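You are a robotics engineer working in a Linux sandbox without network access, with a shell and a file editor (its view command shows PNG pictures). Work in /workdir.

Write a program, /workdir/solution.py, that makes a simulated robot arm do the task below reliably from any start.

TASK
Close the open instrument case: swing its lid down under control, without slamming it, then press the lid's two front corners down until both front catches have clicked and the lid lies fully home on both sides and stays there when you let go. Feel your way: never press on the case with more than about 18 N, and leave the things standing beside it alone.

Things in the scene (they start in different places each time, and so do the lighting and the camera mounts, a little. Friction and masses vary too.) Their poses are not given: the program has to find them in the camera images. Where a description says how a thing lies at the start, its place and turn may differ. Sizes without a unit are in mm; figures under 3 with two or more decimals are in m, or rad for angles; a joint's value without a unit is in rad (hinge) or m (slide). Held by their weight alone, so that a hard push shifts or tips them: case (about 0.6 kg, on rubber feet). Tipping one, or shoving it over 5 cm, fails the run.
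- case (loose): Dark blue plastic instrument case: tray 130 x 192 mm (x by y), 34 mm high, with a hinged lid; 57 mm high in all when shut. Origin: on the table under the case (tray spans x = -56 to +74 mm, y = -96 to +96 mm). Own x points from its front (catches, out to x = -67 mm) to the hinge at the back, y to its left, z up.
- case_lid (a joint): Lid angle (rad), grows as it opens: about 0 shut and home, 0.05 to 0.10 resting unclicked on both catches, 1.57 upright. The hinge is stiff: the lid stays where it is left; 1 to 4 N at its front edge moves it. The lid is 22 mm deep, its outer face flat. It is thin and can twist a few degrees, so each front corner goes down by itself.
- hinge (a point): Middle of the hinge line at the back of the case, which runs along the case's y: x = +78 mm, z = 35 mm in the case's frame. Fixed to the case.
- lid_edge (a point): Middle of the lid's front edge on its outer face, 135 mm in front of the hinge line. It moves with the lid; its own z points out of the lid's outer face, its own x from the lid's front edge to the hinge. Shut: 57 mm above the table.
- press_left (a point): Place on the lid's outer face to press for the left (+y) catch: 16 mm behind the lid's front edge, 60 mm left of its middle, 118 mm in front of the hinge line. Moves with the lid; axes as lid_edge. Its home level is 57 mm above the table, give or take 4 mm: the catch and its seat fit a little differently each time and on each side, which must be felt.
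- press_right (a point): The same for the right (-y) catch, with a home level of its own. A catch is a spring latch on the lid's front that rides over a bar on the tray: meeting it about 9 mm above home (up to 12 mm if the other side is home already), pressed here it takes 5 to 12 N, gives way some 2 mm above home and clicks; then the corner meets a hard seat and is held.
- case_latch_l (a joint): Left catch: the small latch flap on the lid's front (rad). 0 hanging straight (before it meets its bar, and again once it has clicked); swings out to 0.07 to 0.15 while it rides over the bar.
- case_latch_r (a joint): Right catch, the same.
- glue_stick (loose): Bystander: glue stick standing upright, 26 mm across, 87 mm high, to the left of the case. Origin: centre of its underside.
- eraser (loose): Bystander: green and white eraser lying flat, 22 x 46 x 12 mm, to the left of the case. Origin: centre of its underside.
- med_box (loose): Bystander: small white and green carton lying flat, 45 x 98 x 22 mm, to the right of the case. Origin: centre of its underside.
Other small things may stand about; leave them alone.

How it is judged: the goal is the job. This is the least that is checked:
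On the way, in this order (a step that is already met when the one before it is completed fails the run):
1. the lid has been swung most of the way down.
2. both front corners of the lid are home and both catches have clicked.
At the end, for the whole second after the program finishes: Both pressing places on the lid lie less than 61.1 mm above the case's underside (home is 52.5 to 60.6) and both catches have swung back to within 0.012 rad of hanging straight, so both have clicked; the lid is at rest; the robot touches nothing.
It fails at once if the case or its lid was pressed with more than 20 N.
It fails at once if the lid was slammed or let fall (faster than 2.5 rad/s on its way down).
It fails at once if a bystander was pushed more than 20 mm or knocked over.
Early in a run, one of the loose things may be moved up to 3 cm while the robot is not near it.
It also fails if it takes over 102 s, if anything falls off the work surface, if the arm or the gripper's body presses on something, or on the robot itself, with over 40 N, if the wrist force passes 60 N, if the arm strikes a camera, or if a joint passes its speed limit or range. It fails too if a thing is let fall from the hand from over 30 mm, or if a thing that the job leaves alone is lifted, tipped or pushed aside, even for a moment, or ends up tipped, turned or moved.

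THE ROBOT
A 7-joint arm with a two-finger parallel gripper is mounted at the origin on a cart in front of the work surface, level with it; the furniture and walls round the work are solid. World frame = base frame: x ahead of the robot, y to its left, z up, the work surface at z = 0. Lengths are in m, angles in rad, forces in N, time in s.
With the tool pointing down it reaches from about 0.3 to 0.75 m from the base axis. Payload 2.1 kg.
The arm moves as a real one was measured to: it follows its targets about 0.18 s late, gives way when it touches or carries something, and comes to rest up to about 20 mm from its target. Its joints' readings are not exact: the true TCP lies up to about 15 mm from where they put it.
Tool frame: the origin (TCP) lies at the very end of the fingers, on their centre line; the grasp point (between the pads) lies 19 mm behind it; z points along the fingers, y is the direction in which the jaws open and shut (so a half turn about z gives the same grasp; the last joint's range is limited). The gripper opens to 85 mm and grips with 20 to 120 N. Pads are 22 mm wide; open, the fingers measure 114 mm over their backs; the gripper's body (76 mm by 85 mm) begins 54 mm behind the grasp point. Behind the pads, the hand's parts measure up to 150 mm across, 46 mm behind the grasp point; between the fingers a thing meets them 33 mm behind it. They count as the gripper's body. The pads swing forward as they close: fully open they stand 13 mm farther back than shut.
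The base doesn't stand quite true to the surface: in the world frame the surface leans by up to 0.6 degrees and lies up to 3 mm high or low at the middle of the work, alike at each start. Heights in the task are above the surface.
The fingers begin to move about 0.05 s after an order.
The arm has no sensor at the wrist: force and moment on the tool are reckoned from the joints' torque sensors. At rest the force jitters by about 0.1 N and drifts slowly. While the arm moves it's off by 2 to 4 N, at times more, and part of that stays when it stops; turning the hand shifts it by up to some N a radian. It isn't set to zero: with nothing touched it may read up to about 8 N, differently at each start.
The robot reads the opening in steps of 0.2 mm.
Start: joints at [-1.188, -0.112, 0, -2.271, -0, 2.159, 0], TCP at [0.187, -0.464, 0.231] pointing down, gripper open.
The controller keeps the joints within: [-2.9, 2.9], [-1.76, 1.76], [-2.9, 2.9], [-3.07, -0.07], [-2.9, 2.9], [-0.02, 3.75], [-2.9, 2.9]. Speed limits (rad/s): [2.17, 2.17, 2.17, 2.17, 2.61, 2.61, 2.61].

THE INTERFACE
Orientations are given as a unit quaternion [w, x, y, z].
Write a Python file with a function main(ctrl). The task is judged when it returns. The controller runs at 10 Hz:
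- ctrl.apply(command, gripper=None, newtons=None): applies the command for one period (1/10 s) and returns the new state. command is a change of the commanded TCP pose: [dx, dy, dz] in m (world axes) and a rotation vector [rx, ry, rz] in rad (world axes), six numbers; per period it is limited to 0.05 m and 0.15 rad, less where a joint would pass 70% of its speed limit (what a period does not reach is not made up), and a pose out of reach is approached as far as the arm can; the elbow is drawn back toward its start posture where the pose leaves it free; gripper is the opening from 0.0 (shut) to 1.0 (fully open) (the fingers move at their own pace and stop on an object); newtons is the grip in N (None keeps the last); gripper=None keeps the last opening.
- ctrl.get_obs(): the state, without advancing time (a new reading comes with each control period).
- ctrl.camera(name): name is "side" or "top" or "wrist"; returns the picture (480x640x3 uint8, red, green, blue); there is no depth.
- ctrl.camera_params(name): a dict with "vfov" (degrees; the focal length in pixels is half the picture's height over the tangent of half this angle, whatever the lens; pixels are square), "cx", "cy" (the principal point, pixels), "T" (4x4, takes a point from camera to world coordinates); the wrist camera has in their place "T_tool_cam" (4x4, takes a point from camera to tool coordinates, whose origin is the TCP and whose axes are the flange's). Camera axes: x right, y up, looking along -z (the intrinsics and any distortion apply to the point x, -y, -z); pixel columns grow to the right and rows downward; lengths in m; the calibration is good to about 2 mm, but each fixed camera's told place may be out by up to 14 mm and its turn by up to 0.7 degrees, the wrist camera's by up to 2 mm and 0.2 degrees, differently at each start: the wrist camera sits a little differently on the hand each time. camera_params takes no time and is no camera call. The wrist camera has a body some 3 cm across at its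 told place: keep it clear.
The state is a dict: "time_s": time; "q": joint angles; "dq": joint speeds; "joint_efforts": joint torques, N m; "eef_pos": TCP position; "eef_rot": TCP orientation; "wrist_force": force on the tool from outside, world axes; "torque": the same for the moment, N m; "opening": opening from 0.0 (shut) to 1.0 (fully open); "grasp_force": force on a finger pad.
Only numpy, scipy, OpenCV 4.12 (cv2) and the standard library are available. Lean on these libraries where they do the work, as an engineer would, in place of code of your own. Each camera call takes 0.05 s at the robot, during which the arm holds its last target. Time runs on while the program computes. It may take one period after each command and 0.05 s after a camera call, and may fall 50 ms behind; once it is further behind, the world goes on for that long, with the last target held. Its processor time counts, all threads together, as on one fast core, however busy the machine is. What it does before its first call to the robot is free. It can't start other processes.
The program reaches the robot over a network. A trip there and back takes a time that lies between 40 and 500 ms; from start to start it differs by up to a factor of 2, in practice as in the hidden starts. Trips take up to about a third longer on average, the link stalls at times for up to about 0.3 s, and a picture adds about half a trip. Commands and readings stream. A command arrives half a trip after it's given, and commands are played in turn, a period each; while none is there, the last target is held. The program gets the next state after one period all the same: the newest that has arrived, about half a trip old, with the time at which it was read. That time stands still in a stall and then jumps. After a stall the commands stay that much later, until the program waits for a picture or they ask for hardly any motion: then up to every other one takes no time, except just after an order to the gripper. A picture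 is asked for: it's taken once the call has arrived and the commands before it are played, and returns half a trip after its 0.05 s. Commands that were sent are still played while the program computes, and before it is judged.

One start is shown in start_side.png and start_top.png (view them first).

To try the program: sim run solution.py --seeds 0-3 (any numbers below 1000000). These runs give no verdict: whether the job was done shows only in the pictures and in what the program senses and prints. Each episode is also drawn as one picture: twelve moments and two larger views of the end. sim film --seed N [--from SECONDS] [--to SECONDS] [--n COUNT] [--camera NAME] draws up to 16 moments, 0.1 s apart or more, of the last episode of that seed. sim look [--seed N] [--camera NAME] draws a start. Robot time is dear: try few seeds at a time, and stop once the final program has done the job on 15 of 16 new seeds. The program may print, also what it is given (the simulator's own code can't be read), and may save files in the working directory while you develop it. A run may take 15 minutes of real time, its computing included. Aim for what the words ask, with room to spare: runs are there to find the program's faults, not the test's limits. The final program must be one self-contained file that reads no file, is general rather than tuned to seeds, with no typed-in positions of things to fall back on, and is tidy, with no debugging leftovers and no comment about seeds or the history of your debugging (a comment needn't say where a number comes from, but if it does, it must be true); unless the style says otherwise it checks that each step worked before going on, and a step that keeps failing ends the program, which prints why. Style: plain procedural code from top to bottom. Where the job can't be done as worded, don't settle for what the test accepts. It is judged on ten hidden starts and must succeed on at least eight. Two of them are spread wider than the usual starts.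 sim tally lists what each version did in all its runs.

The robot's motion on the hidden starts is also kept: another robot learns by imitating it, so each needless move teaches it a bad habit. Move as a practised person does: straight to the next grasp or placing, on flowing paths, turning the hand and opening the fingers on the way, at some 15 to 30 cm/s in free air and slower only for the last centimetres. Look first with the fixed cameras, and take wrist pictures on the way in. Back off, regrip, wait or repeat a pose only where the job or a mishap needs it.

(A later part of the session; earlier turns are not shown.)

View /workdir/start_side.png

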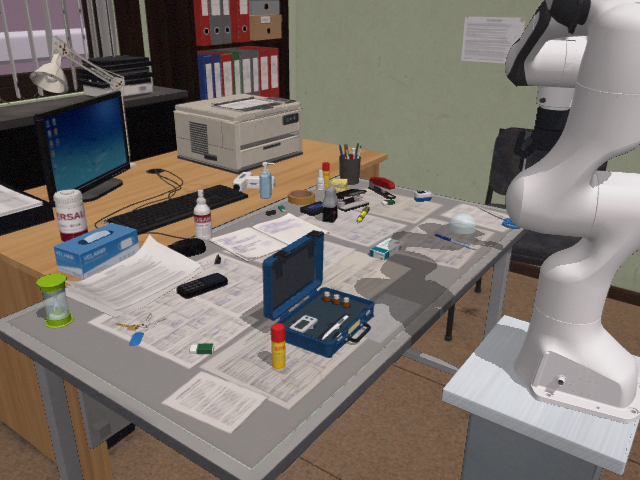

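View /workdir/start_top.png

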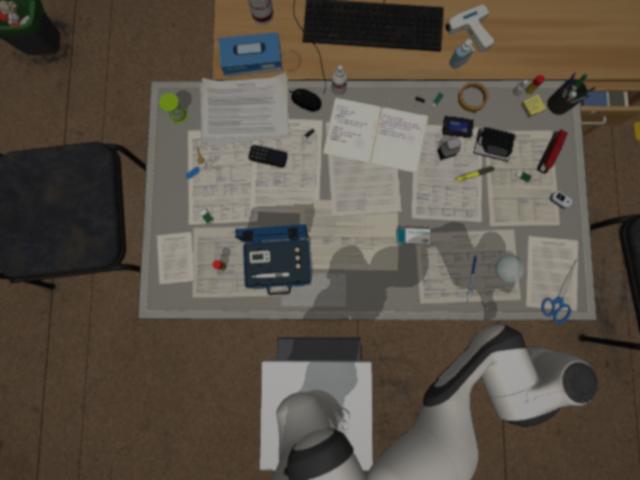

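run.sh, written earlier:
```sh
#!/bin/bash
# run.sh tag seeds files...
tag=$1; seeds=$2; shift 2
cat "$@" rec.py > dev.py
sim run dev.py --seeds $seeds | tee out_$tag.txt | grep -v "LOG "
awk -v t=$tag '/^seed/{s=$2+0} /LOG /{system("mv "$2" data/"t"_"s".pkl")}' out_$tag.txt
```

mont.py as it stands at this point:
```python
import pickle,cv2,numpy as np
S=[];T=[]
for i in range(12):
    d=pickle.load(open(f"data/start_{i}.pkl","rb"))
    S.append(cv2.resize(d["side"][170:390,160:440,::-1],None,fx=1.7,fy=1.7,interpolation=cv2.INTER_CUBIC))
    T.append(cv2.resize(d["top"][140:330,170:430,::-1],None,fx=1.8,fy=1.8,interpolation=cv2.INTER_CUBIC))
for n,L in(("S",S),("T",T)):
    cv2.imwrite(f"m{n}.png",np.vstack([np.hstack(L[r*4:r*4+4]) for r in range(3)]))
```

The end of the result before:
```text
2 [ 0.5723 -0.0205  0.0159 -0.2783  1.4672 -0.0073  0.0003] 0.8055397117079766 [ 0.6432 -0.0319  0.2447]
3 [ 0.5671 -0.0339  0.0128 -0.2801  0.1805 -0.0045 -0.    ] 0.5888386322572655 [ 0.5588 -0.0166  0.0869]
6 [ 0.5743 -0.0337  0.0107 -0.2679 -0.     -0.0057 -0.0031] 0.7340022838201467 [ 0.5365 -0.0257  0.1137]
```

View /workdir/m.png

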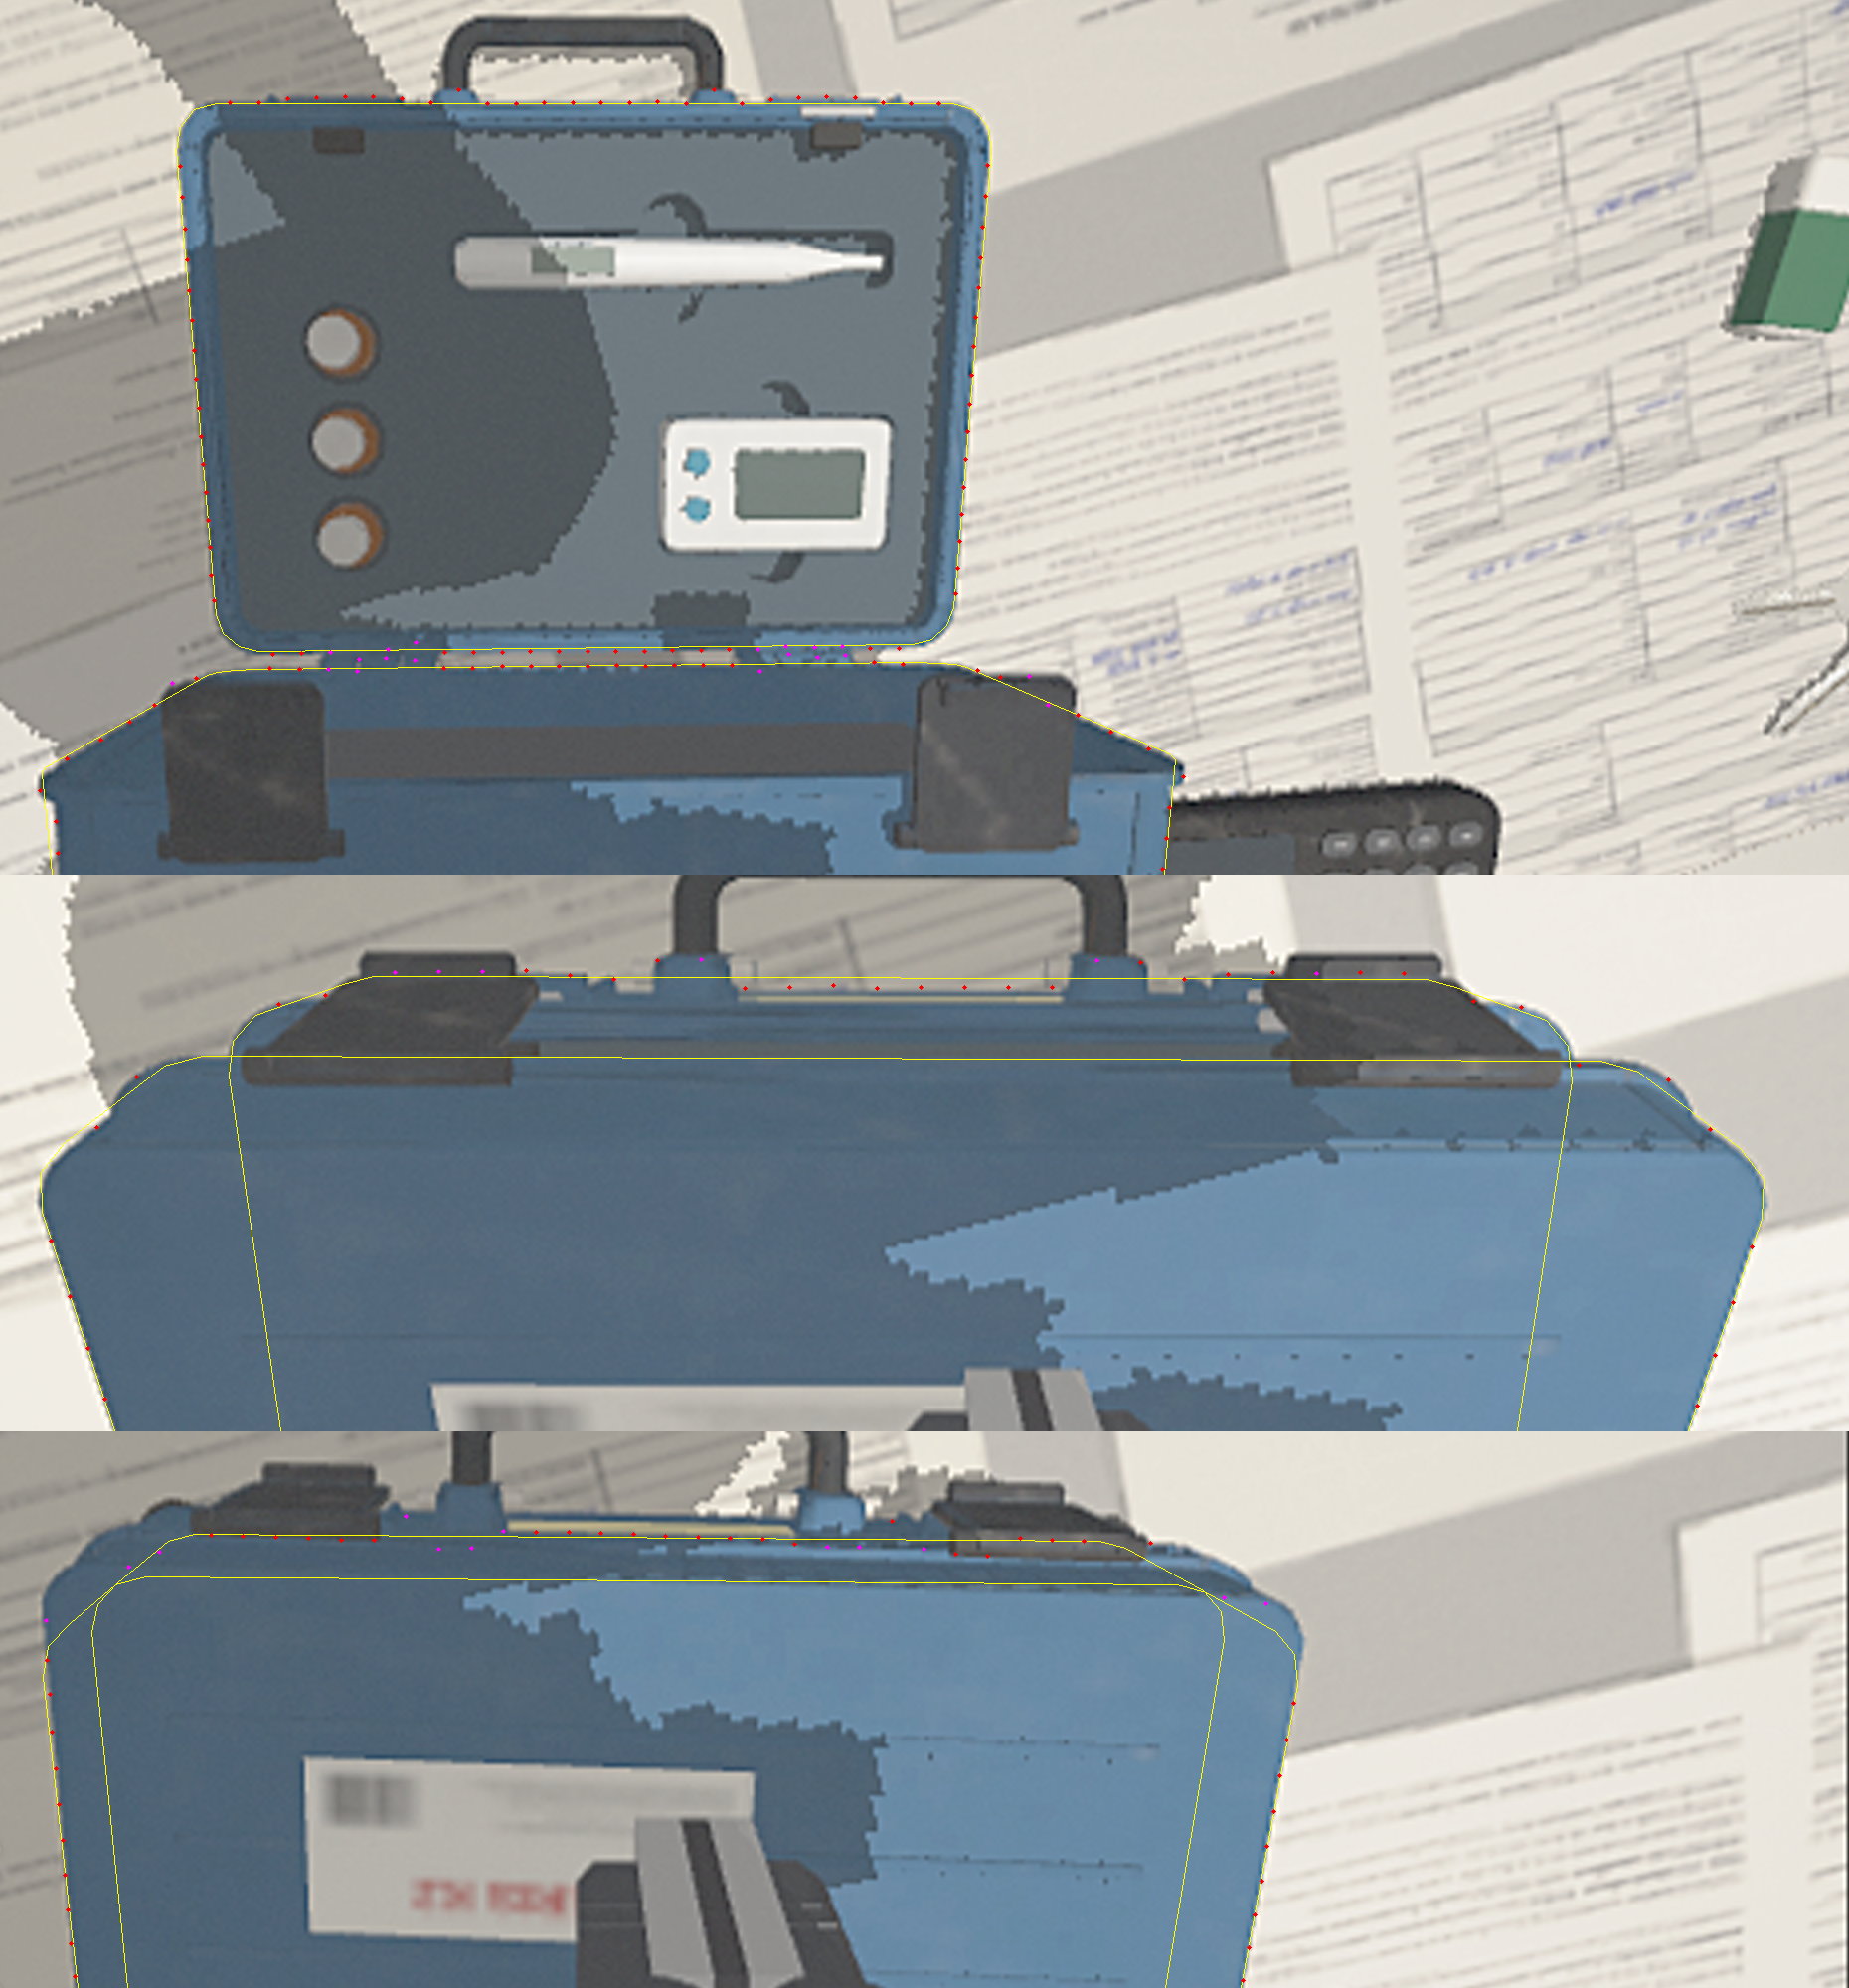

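```bash
cd /workdir; cat > solution.py <<'E'
"""Close the instrument case: swing its lid down, then press both front corners home.

A case is the array [x, y, z, yaw, lid angle, roll, pitch]. Units: m, rad, N, s.
"""
import cv2
import numpy as np
from scipy.interpolate import CubicSpline
from scipy.ndimage import gaussian_filter1d, map_coordinates
from scipy.optimize import least_squares
from scipy.spatial.transform import Rotation

PERIOD = 0.1
UP = np.array([0.0, 0.0, 1.0])

# The case, in its own frame.
HINGE = np.array([0.078, 0.0, 0.035])
TRAY_FRONT, TRAY_BACK, HALF_WIDTH = -0.056, 0.074, 0.096
RIM = 0.002                 # lip that stands out where tray and lid meet
LID_LENGTH, LID_DEPTH = 0.135, 0.022
PRESS_RADIUS, PRESS_SIDE = 0.116, 0.060
CATCH_HEIGHT = 0.010        # a catch meets its bar about this far above home

# The hand.
FINGER_HALF_WIDTH = 0.011
HOVER_HEIGHT = 0.25
UPRIGHT_REACH = 0.75        # farther out than this, the hand has to lean
HAND_IN_PICTURE = np.array([[305, 278], [395, 278], [410, 325], [450, 325], [640, 410],
                            [640, 480], [60, 480], [100, 425], [275, 325], [305, 325]])

# Pressing.
ARM_STIFFNESS = 1200.0      # N/m
FIRM_PRESS = 14.0           # more than the stiffest catch takes
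HARD_PRESS = 16.0

GOOD_FIT, POOR_FIT = 0.65, 0.45     # share of the model's outline found in a picture


# ---------------------------------------------------------------- the case's shape

def rounded_ring(grow, z):
    """Corner points of the case's rounded plan, widened by `grow`, at height z."""
    radius = 0.010
    angles = (np.arange(4)[:, None] + np.linspace(0, 1, 4)).ravel() * np.pi / 2
    x = np.repeat([TRAY_BACK - radius, TRAY_FRONT + radius, TRAY_FRONT + radius, TRAY_BACK - radius], 4)
    y = np.repeat([1, 1, -1, -1], 4) * (HALF_WIDTH - radius)
    return np.c_[x + (radius + grow) * np.cos(angles), y + (radius + grow) * np.sin(angles), np.full(16, z)]


TRAY = np.vstack([rounded_ring(0, 0.004), rounded_ring(RIM, 0.034)])
LID = np.vstack([rounded_ring(RIM, HINGE[2]), rounded_ring(0, HINGE[2] + LID_DEPTH)]) - HINGE


def case_to_world(case, points):
    return Rotation.from_euler("xyz", case[[5, 6, 3]]).apply(points) + case[:3]


def lid_to_case(angle, points):
    return Rotation.from_rotvec([0, angle, 0]).apply(points) + HINGE


def case_corners(case):
    return case_to_world(case, np.vstack([TRAY, lid_to_case(case[4], LID)]))


def on_lid(case, angle, radius, side=0.0):
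    """World point on the lid's outer face, were the lid open by `angle`."""
    return case_to_world(case, lid_to_case(angle, [-radius, side, LID_DEPTH]))


def backward(case):
    """Level direction from the case's front to its hinge."""
    return np.array([np.cos(case[3]), np.sin(case[3]), 0.0])


# ---------------------------------------------------------------- seeing

def take_view(ctrl, name):
    """Take a picture; return its colour maps together with the camera's geometry."""
    image, params = ctrl.camera(name), ctrl.camera_params(name)
    clear = np.ones(image.shape[:2], np.float32)
    if name == "wrist":
        obs, tool = ctrl.get_obs(), np.eye(4)
        tool[:3, :3] = Rotation.from_quat(obs["eef_rot"], scalar_first=True).as_matrix()
        tool[:3, 3] = obs["eef_pos"]
        pose = tool @ params["T_tool_cam"]
        cv2.fillPoly(clear, [HAND_IN_PICTURE], 0)
    else:
        pose = np.asarray(params["T"])
    pixels = image[::4, ::4].reshape(-1, 3).astype(np.float32)
    level = pixels.sum(axis=1)
    rgb = image / np.median(pixels[level >= np.percentile(level, 80)], axis=0)
    blue = cv2.GaussianBlur(rgb[..., 2] - rgb[..., 0], (0, 0), 0.8)
    dark_blue = np.clip(blue / 0.06, 0, 1) * np.clip((0.75 - rgb[..., 0]) / 0.25, 0, 1)
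    return {"blue": blue, "dark_blue": dark_blue, "clear": clear, "pose": pose,
            "focal": image.shape[0] / 2 / np.tan(np.radians(params["vfov"]) / 2),
            "centre": np.array([params["cx"], params["cy"]])}


def project(view, points):
    local = (points - view["pose"][:3, 3]) @ view["pose"][:3, :3]
    return view["centre"] + view["focal"] * local[:, :2] * [1, -1] / -local[:, 2:]


def find_tray(view):
    """Place and turn of the dark blue, tray-sized rectangle within the arm's reach."""
    cell = 0.005
    x, y = np.meshgrid(np.arange(0.2, 0.9, cell), np.arange(-0.6, 0.6, cell), indexing="ij")
    uv = project(view, np.c_[x.ravel(), y.ravel(), np.full(x.size, HINGE[2])])
    plan = cv2.remap(view["dark_blue"], uv.astype(np.float32).reshape(*x.shape, 2), None, cv2.INTER_LINEAR)
    u, v = np.meshgrid(*2 * [np.arange(-32, 33) * cell], indexing="ij")
    matches = []
    for yaw in np.radians(np.arange(-60, 61, 5)):
        along, across = u * np.cos(yaw) + v * np.sin(yaw), abs(v * np.cos(yaw) - u * np.sin(yaw))
        inside = (along > TRAY_FRONT) & (along < TRAY_BACK) & (across < HALF_WIDTH)
        around = (along > TRAY_FRONT - 0.025) & (along < TRAY_BACK) & (across < HALF_WIDTH + 0.025) & ~inside
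        kernel = inside / inside.sum() - around / around.sum()
        score = cv2.filter2D(plan, -1, kernel, borderType=cv2.BORDER_CONSTANT)
        i = score.argmax()
        matches.append((score.flat[i], x.flat[i], y.flat[i], yaw))
    return max(matches)[1:]


def recentre(view, case):
    """Slide the case over the table to where its silhouette covers the most dark blue."""
    vote = (view["dark_blue"] - 0.4) * view["clear"]
    vote = cv2.resize(vote, None, fx=0.25, fy=0.25, interpolation=cv2.INTER_AREA)
    corners = case_corners(case)
    matches = []
    for dx in np.linspace(-0.07, 0.07, 21):
        for dy in np.linspace(-0.07, 0.07, 21):
            mask = np.zeros_like(vote)
            for part in np.split((project(view, corners + [dx, dy, 0]) / 4).astype(np.int32), 2):
                cv2.fillConvexPoly(mask, cv2.convexHull(part), 1)
            matches.append(((mask * vote).sum(), dx, dy))
    return case + np.r_[max(matches)[1:], np.zeros(5)]


def outline(view, case):
    """Visible points on the case's outline, as blends of its corners, and their outward normals."""
    uv = project(view, case_corners(case))
    hulls = [part[cv2.convexHull(uv[part].astype(np.float32), returnPoints=False).ravel()]
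             for part in np.split(np.arange(len(uv)), 2)]
    height, width = view["clear"].shape
    blends, normals = [], []
    for hull, other in (hulls, hulls[::-1]):
        sides = uv[np.roll(hull, -1)] - uv[hull]
        lengths = np.linalg.norm(sides, axis=1)
        ends = np.r_[0, np.cumsum(lengths)]
        cover = uv[other].astype(np.float32)
        for place in np.interp(np.linspace(0, ends[-1], 160, endpoint=False), ends, np.arange(len(ends))):
            i, t = int(place), place % 1
            u, v = uv[hull[i]] + t * sides[i]
            in_sight = 5 < u < width - 5 and 5 < v < height - 5 and view["clear"][int(v), int(u)]
            if in_sight and cv2.pointPolygonTest(cover, (u, v), True) < -2:
                blend = np.zeros(len(uv))
                blend[hull[i]], blend[hull[(i + 1) % len(hull)]] = 1 - t, t
                blends.append(blend)
                normals.append([sides[i, 1], -sides[i, 0]] / lengths[i])
    return np.reshape(blends, (-1, len(uv))), np.reshape(normals, (-1, 2))


def find_edges(view, points, normals, reach):
    """Where the blue ends along each normal, within `reach` pixels, and how clearly (0 to 1)."""
    steps = np.arange(-reach - 4, reach + 4.1, 0.5)
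    lines = points[:, None] + steps[:, None] * normals[:, None]
    blue = map_coordinates(view["blue"], [lines[..., 1], lines[..., 0]], order=1, mode="nearest")
    fall = -gaussian_filter1d(blue, 1.5, axis=1, order=1)
    beyond = np.maximum(np.roll(blue, -7, axis=1), 0)
    merit = fall * np.exp(-0.5 * (steps / reach) ** 2) * (abs(steps) <= reach) / (1 + (beyond / 0.06) ** 2)
    near = np.clip(merit.argmax(axis=1)[:, None] + np.arange(-3, 4), 0, len(steps) - 1)
    weights = np.maximum(np.take_along_axis(fall, near, axis=1), 1e-6) ** 4
    offsets = np.average(steps[near], axis=1, weights=weights)
    return points + offsets[:, None] * normals, np.clip(merit.max(axis=1) / 0.0075, 0, 1)


def fit_case(views, guess, spread, slack, reaches):
    """Fit the case's outline to the views; return the case and the share of the outline found.

    `spread` is the guess's uncertainty; each view may slide by about `slack` pixels,
    which takes up the error in its camera's told pose.
    """
    prior = np.r_[guess, np.zeros(2 * len(views))]
    scale = np.r_[spread, np.full(2 * len(views), slack)]

    def misses(state):
        corners, slides = case_corners(state), state[7:].reshape(-1, 2)
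        return np.concatenate([((project(view, blends @ corners) + slide - edges) * normals).sum(axis=1)
                               for (view, blends, normals, edges, _), slide in zip(marks, slides)])

    state = prior
    for reach in reaches:
        marks = []
        for view, slide in zip(views, state[7:].reshape(-1, 2)):
            blends, normals = outline(view, state)
            if len(blends) < 20:
                return guess, 0.0
            points = project(view, blends @ case_corners(state)) + slide
            marks.append((view, blends, normals, *find_edges(view, points, normals, reach)))
        trust = np.concatenate([mark[-1] for mark in marks])
        for _ in range(2):
            weight = 0.3 * np.sqrt(trust / (1 + (misses(state) / (0.35 * reach)) ** 2))
            state = least_squares(lambda s: np.r_[weight * misses(s), (s - prior) / scale],
                                  state, x_scale=scale, method="lm", max_nfev=40).x
    return state[:7], np.mean(trust * (abs(misses(state)) < 2))


def look_from_afar(ctrl):
    """Find the case with the two fixed cameras; None if it is not seen."""
    for _ in range(2):
        views = [take_view(ctrl, "top"), take_view(ctrl, "side")]
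        x, y, yaw = find_tray(views[0])
        spread = [0.03, 0.03, 0.002, 0.2, 0.5, 0.005, 0.005]
        fits = [fit_case(views, np.array([x, y, 0, yaw, lid, 0, 0]), spread, 5.0, (14, 9, 5, 3))
                for lid in (1.0, 1.35, 1.7)]
        case, quality = max(fits, key=lambda fit: fit[1])
        report("fixed cameras", case, quality)
        if quality > POOR_FIT:
            return case
    return None


def look_from_hand(ctrl, case, lid_angles, height_spread):
    """Find the case anew with the wrist camera, trying lid angles in turn; None if it is not seen."""
    view = take_view(ctrl, "wrist")
    spread = [0.03, 0.03, height_spread, 0.1, 0.15, 0.01, 0.01]
    fits = []
    for lid in lid_angles:
        guess = recentre(view, np.r_[case[:4], lid, case[5:]])
        for nudge in (0.0, -0.007, 0.007):
            start = guess + np.r_[nudge * backward(case), np.zeros(4)]
            fits.append(fit_case([view], start, spread, 0.01, (20, 12, 7, 4, 3)))
        found, quality = max(fits, key=lambda fit: fit[1])
        if quality > GOOD_FIT:
            break
    report("wrist camera", found, quality)
    return found if quality > POOR_FIT else None


def report(source, case, quality):
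    print(f"{source}: case at {np.round(case[:3], 3)}, turn {case[3]:.2f}, lid {case[4]:.2f}, fit {quality:.2f}")


# ---------------------------------------------------------------- moving

def command(ctrl, arm, position, rotation):
    """Send the target pose for one period, with the fingers shut. `arm` holds the last target."""
    turn = (rotation * arm["rotation"].inv()).as_rotvec()
    obs = ctrl.apply(np.r_[position - arm["position"], turn], gripper=0.0)
    arm["position"], arm["rotation"] = position, rotation
    return obs


def hand_rotation(position, yaw):
    """Fingers down and the camera toward the case's front, leaning outward at long reach."""
    radius = np.hypot(*position[:2])
    lean = np.clip((radius - UPRIGHT_REACH) / 0.25, 0, 0.5)
    return Rotation.from_rotvec(lean * np.cross(position, UP) / radius) * Rotation.from_euler("xz", [np.pi, yaw])


def travel(ctrl, arm, points, speeds, yaw, end_speed=0.0, acceleration=0.45):
    """Follow a smooth path through `points`, passing each at its speed; return the states on the way."""
    points = np.vstack([arm["position"], points])
    knots = np.r_[0, np.cumsum(np.linalg.norm(np.diff(points, axis=0), axis=1))]
    along = np.linspace(0, knots[-1], 200)
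    speed = np.r_[0, np.interp(along[1:-1], knots[1:], speeds), end_speed]
    speed = np.sqrt(np.min(speed ** 2 + 2 * acceleration * abs(along[:, None] - along), axis=1))
    times = np.r_[0, np.cumsum(2 * np.diff(along) / (speed[1:] + speed[:-1]))]
    stations = np.interp(np.linspace(0, times[-1], int(times[-1] / PERIOD) + 2)[1:], times, along)
    path = CubicSpline(knots, points, bc_type="natural")(stations)
    unturned = (arm["rotation"] * hand_rotation(points[0], yaw).inv()).as_rotvec()
    return [command(ctrl, arm, position, Rotation.from_rotvec(left * unturned) * hand_rotation(position, yaw))
            for position, left in zip(path, 1 - stations / knots[-1])]


def hover_over(ctrl, arm, case, via=()):
    """Go above the lid's upper edge, from where the wrist camera sees the whole case."""
    edge = lid_to_case(case[4], [-LID_LENGTH, 0, LID_DEPTH])
    hover = case_to_world(case, [(edge[0] + HINGE[0]) / 2 + 0.015, 0, 0])
    hover *= min(1, UPRIGHT_REACH / np.hypot(*hover[:2]))
    hover[2] = HOVER_HEIGHT
    travel(ctrl, arm, [*via, hover], [0.28] * (len(via) + 1), case[3], acceleration=0.35)


def swing_lid(ctrl, arm, case):
    """Dip the fingertips behind the lid and lead it round its hinge down to the catches.

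    The dip leaves room for the case to have been shifted since the last picture. The arc
    tightens as it goes, so that the fingers' friction holds the case down on its feet.
    """
    angles = np.r_[case[4] + np.array([0.33, 0.33, 0.22]), np.linspace(case[4], 0.11, 7)]
    radii = np.r_[0.160, 0.135, 0.120, np.linspace(0.117, 0.107, 7)]
    speeds = [0.2, 0.13, 0.1, 0.06, 0.09, 0.1, 0.1, 0.1, 0.08, 0.03]
    points = [on_lid(case, a, r) + FINGER_HALF_WIDTH * backward(case) for a, r in zip(angles, radii)]
    travel(ctrl, arm, points, speeds, case[3])


def hop_to(ctrl, arm, case, target):
    """Lift off the lid and come down on `target`; return the force read in free air."""
    start = ctrl.get_obs()["eef_pos"][2]
    level = max(start, target[2])
    here, above = arm["position"].copy(), target.copy()
    here[2] = above[2] = level + 0.026
    points = [here - 0.012 * UP, 0.75 * here + 0.25 * above + 0.002 * UP, 0.12 * here + 0.88 * above - 0.006 * UP, target]
    states = travel(ctrl, arm, points, [0.15, 0.17, 0.12, 0.03], case[3], end_speed=0.02)
    return states, level


def press_home(ctrl, arm, case, side):
    home = on_lid(case, 0.0, PRESS_RADIUS, side)
    states, level = hop_to(ctrl, arm, case, on_lid(case, CATCH_HEIGHT / PRESS_RADIUS, PRESS_RADIUS, side))
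    slope = UP + LID_DEPTH / PRESS_RADIUS * backward(case)
    lead, goal, touch = 0.012, FIRM_PRESS, None
    for _ in range(150):
        obs = states[-1]
        height = obs["eef_pos"][2]
        free = [s["wrist_force"][2] for s in states if s["eef_pos"][2] > level + 0.003] or [obs["wrist_force"][2]]
        force = obs["wrist_force"][2] - np.median(free)
        earlier = [s for s in states if s["time_s"] < obs["time_s"] - 0.15][-1]
        still = abs(earlier["eef_pos"][2] - height) < 0.0003
        if touch is None and force > 3 and height < level + 0.003:
            touch = height
        if still and force > goal:
            print(f"pressed: touch {1000*(touch-home[2]):.1f} seat {1000*(height-home[2]):.1f} travel {1000*(touch-height):.1f} force {force:.1f} zero {np.median(free):.1f} n {len(free)} lead {lead*1000:.1f} t {obs['time_s']:.1f}")
            return True
        if still and obs["time_s"] > states[-2]["time_s"]:
            lead += np.clip(0.11 * (goal + 1.5 - force) / ARM_STIFFNESS, 0, 0.0006)
        drop = np.clip(arm["position"][2] - (height - lead), 0, 0.002)
        states.append(command(ctrl, arm, arm["position"] - drop * slope, arm["rotation"]))
    return False


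def main(ctrl):
    case = look_from_afar(ctrl)
    obs = ctrl.get_obs()
    arm = {"position": np.array(obs["eef_pos"]), "rotation": Rotation.from_quat(obs["eef_rot"], scalar_first=True)}
    hover_over(ctrl, arm, case)
    case = look_from_hand(ctrl, case, [case[4]], 0.01)
    swing_lid(ctrl, arm, case)
    case = look_from_hand(ctrl, case, [0.15], 0.003)
    for side in (PRESS_SIDE, -PRESS_SIDE):
        press_home(ctrl, arm, case, side)
    p = arm["position"]
    travel(ctrl, arm, [p + 0.04 * UP, on_lid(case, 0, 0.11) + 0.06 * UP], [0.15, 0.15], case[3])
    for _ in range(2): command(ctrl, arm, arm["position"], arm["rotation"])
    ctrl.camera("wrist")
E
cat > fake.py <<'E'
class Fake:
    def __init__(s,pics): s.p=list(pics); s.cur=None
    def camera(s,n): s.cur=s.p.pop(0); assert s.cur[0]==n; return s.cur[1]
    def camera_params(s,n): return s.cur[2]
    def get_obs(s): return s.cur[3]
E
cat > t4.py <<'E'
import pickle,time,solution as V,numpy as np
from fake import Fake
for i in range(12):
    d=pickle.load(open(f"data/start_{i}.pkl","rb")); t=time.process_time()
    V.look_from_afar(Fake([(c,d[c],d[c+"_p"],None) for c in("top","side")])); 
print(time.process_time()-t)
for f in("a_0","a_1","b_0"):
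    P=pickle.load(open(f"data/{f}.pkl","rb"))["pics"]; F=Fake(P); c=V.look_from_afar(F)
    if f[0]=="a":
        for k in range(4): V.look_from_hand(F,c,[c[4]],.01)
    else:
        t=time.process_time();c=V.look_from_hand(F,c,[c[4]],.01);print(time.process_time()-t)
        c=V.look_from_hand(F,c,[.15],.003)
        for k in range(3): V.look_from_hand(F,c,[0],.003)
E
python3 t4.py
```

```text
fixed cameras: case at [ 0.553 -0.008 -0.001], turn -0.29, lid 1.51, fit 0.97
fixed cameras: case at [ 0.496  0.205 -0.   ], turn 0.28, lid 1.25, fit 0.96
fixed cameras: case at [ 0.594  0.034 -0.   ], turn -0.25, lid 1.40, fit 0.96
fixed cameras: case at [ 0.428 -0.098  0.   ], turn 0.05, lid 1.15, fit 0.99
fixed cameras: case at [ 0.565 -0.08  -0.001], turn -0.25, lid 1.38, fit 0.89
fixed cameras: case at [ 0.615 -0.043 -0.001], turn -0.12, lid 1.13, fit 0.93
fixed cameras: case at [ 0.429 -0.029  0.   ], turn -0.07, lid 1.59, fit 0.96
fixed cameras: case at [ 0.542 -0.023 -0.   ], turn -0.15, lid 1.26, fit 0.91
fixed cameras: case at [0.457 0.035 0.   ], turn 0.18, lid 1.53, fit 0.96
fixed cameras: case at [ 0.559 -0.034 -0.001], turn 0.18, lid 1.45, fit 0.92
fixed cameras: case at [ 0.485  0.069 -0.   ], turn -0.21, lid 1.36, fit 0.94
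fixed cameras: case at [ 0.496 -0.003 -0.   ], turn -0.28, lid 1.18, fit 0.99
0.6455379729999997
fixed cameras: case at [ 0.553 -0.008 -0.001], turn -0.29, lid 1.51, fit 0.97
wrist camera: case at [ 0.575 -0.021  0.008], turn -0.28, lid 1.48, fit 0.76
wrist camera: case at [ 0.569 -0.044  0.009], turn -0.28, lid 1.48, fit 0.77
wrist camera: case at [ 0.569 -0.042  0.01 ], turn -0.29, lid 1.48, fit 0.78
wrist camera: case at [ 0.569 -0.041  0.012], turn -0.28, lid 1.49, fit 0.81
fixed cameras: case at [ 0.495  0.205 -0.   ], turn 0.28, lid 1.25, fit 0.93
wrist camera: case at [0.548 0.194 0.008], turn 0.29, lid 1.24, fit 0.84
wrist camera: case at [0.543 0.184 0.009], turn 0.28, lid 1.24, fit 0.83
wrist camera: case at [0.542 0.186 0.012], turn 0.28, lid 1.23, fit 0.83
wrist camera: case at [0.543 0.188 0.013], turn 0.28, lid 1.24, fit 0.79
fixed cameras: case at [ 0.553 -0.008 -0.001], turn -0.29, lid 1.51, fit 0.96
wrist camera: case at [ 0.573 -0.02   0.01 ], turn -0.28, lid 1.49, fit 0.85
0.24205757599999878
wrist camera: case at [ 0.568 -0.034  0.012], turn -0.28, lid 0.19, fit 0.76
wrist camera: case at [ 0.569 -0.035  0.015], turn -0.27, lid 0.02, fit 0.72
wrist camera: case at [ 0.568 -0.033  0.012], turn -0.29, lid -0.00, fit 0.55
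wrist camera: case at [ 0.574 -0.034  0.012], turn -0.28, lid -0.02, fit 0.71
```

```bash
cd /workdir; ./run.sh c 1-4 solution.py
cat > plot.py <<'E'
import pickle,sys,numpy as np,cv2
W,H=950,400;L=[]
for f in sys.argv[1:]:
    d=pickle.load(open(f"data/{f}.pkl","rb")); log=d["log"]
    t=np.array([o["time_s"] for _,_,o in log]); z=np.array([o["eef_pos"][2] for _,_,o in log])*1000; c=np.array([c[2] for c,_,_ in log])*1000; F=np.array([o["wrist_force"] for _,_,o in log])
    im=np.full((H,W,3),255,np.uint8); t0=4;X=lambda t:(t-t0)*(W/(t_end-t0)); t_end=max(t[-1],22)
    for y in range(0,H,50): cv2.line(im,(0,y),(W,y),(220,220,220)); cv2.putText(im,"%d|%dN"%(120-y/5,25-y/10),(0,y+10),0,.35,(0,0,0))
    for s in range(5,int(t_end)+1): cv2.line(im,(int(X(s)),0),(int(X(s)),H),(235,235,235)); cv2.putText(im,str(s),(int(X(s)),H-3),0,.35,(0,0,0))
    i0=np.argmax(t>4.5)
    for v,col in(((120-z)*5,(0,0,0)),((120-c)*5,(170,170,170)),((25-F[:,2]+F[i0,2])*10,(0,0,255)),((25-F[:,0]+F[i0,0])*10,(255,150,0)),((25-F[:,1]+F[i0,1])*10,(0,200,0))):
        cv2.polylines(im,[np.c_[X(t),v].round().astype(np.int32)],False,col,1,cv2.LINE_AA)
    cv2.putText(im,f,(400,15),0,.5,(0,0,0)); L.append(im)
if len(L)%2: L.append(L[0]*0)
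cv2.imwrite("m.png",np.vstack([np.hstack(L[i:i+2]) for i in range(0,len(L),2)]))
E
python3 plot.py c_1 c_2 c_3 c_4
```

View /workdir/m.png

```text
seed 1: ran (23.35 s, 0.98 s of it while the program computed)
  peaks (forces smoothed over 0.04 s; joint_speed as a share of its limit): {'wrist_N': 15.44, 'joint_speed': 0.28}
  printed:
    fixed cameras: case at [ 0.495  0.205 -0.   ], turn 0.28, lid 1.25, fit 0.93
    wrist camera: case at [0.546 0.191 0.01 ], turn 0.29, lid 1.24, fit 0.70
    wrist camera: case at [0.536 0.19  0.009], turn 0.28, lid 0.18, fit 0.73
    pressed: touch 11.3 seat 1.6 travel 9.7 force 14.4 zero -0.3 n 7 lead 17.9 t 14.1
    pressed: touch 7.4 seat -5.1 travel 12.5 force 14.1 zero -0.8 n 11 lead 18.8 t 20.1
seed 2: ran (23.95 s, 0.99 s of it while the program computed)
  peaks (forces smoothed over 0.04 s; joint_speed as a share of its limit): {'wrist_N': 16.8, 'joint_speed': 0.32}
  printed:
    fixed cameras: case at [ 0.594  0.034 -0.   ], turn -0.25, lid 1.40, fit 0.96
    wrist camera: case at [0.618 0.026 0.01 ], turn -0.24, lid 1.38, fit 0.78
    wrist camera: case at [0.608 0.029 0.01 ], turn -0.24, lid 0.16, fit 0.73
    pressed: touch 11.6 seat 2.4 travel 9.2 force 14.2 zero -3.1 n 8 lead 19.9 t 14.2
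    pressed: touch 6.8 seat -5.1 travel 11.9 force 14.4 zero -2.1 n 11 lead 21.3 t 20.6
seed 3: ran (21.02 s, 0.64 s of it while the program computed)
  peaks (forces smoothed over 0.04 s; joint_speed as a share of its limit): {'wrist_N': 16.74, 'joint_speed': 0.25}
  printed:
    fixed cameras: case at [ 0.428 -0.098  0.   ], turn 0.05, lid 1.15, fit 0.99
    wrist camera: case at [ 0.465 -0.113  0.01 ], turn 0.08, lid 1.13, fit 0.82
    wrist camera: case at [ 0.457 -0.112  0.005], turn 0.06, lid 0.21, fit 0.71
    pressed: touch 13.4 seat 4.0 travel 9.4 force 14.2 zero -0.1 n 7 lead 16.1 t 12.7
    pressed: touch 9.1 seat -2.3 travel 11.4 force 14.4 zero -0.2 n 11 lead 16.2 t 17.4
seed 4: ran (23.3 s, 1.14 s of it while the program computed)
  peaks (forces smoothed over 0.04 s; joint_speed as a share of its limit): {'wrist_N': 14.79, 'joint_speed': 0.4}
  printed:
    fixed cameras: case at [ 0.565 -0.08  -0.001], turn -0.25, lid 1.38, fit 0.90
    wrist camera: case at [ 0.607 -0.105  0.009], turn -0.23, lid 1.39, fit 0.81
    wrist camera: case at [ 0.598 -0.103  0.008], turn -0.24, lid 0.15, fit 0.75
    pressed: touch 14.0 seat 4.7 travel 9.3 force 14.0 zero -0.9 n 7 lead 19.0 t 14.1
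    pressed: touch 7.7 seat -3.8 travel 11.6 force 14.2 zero -0.3 n 11 lead 20.2 t 19.9
seed 1 drawn, picture: /workdir/pics/film_19_1.png
seed 2 drawn, picture: /workdir/pics/film_19_2.png
seed 3 drawn, picture: /workdir/pics/film_19_3.png
seed 4 drawn, picture: /workdir/pics/film_19_4.png
4 run
```

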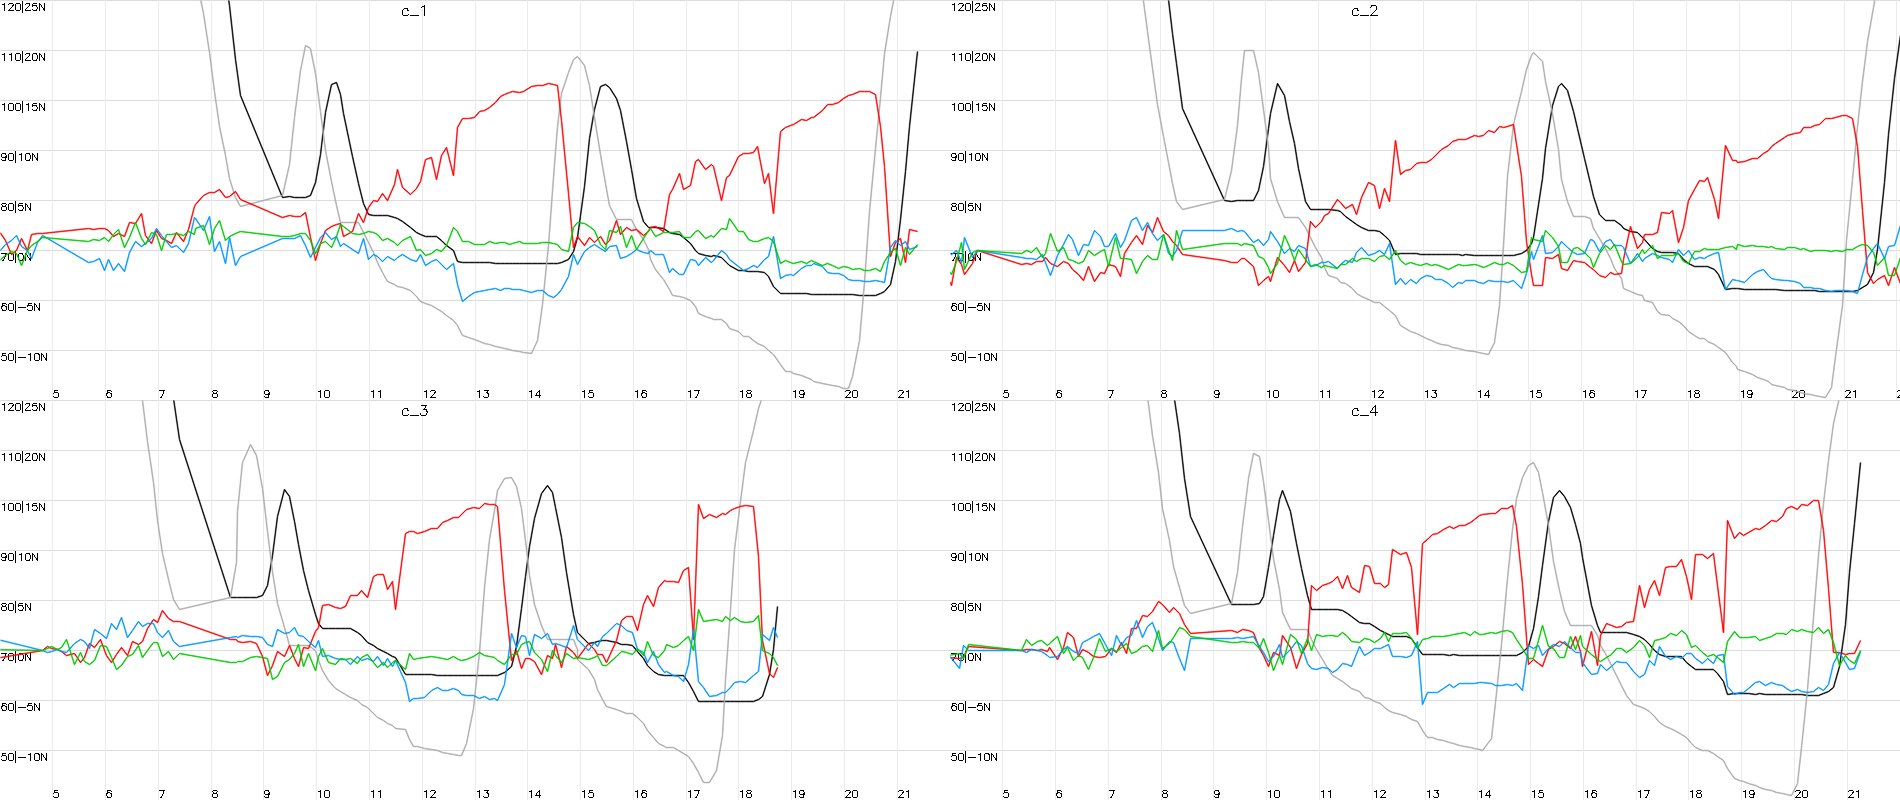

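```bash
cd /workdir; cat > flap.py <<'E'
import pickle,sys,numpy as np,cv2,solution as V
from fake import Fake
rows=[]
for f,ks in [a.split(":") for a in sys.argv[1:]]:
    P=pickle.load(open(f"data/{f}.pkl","rb"))["pics"]; F=Fake(P); c=V.look_from_afar(F); c=V.look_from_hand(F,c,[c[4]],.01); c=V.look_from_hand(F,c,[.15],.003)
    row=[]
    for k in ks.split(","):
        p=P[int(k)]; v=V.take_view(Fake([p]),"wrist")
        for s in(-.06,.06):
            u=V.project(v,V.case_to_world(c,np.array([[-.062,s,.035]])))[0]; z=4; x0,y0=u-[58,30]
            row.append(cv2.warpAffine((255*(p[1][...,::-1]/255.)**.55).astype(np.uint8),np.array([[z,0,-z*x0],[0,z,-z*y0]],float),(470,260),flags=cv2.INTER_CUBIC))
    rows.append(np.hstack(row))
cv2.imwrite("m.png",np.vstack(rows))
E
python3 flap.py b_0:4,6 c_1:3,4 c_2:3,4 c_3:3,4 c_4:3,4 >/dev/null
```

View /workdir/m.png

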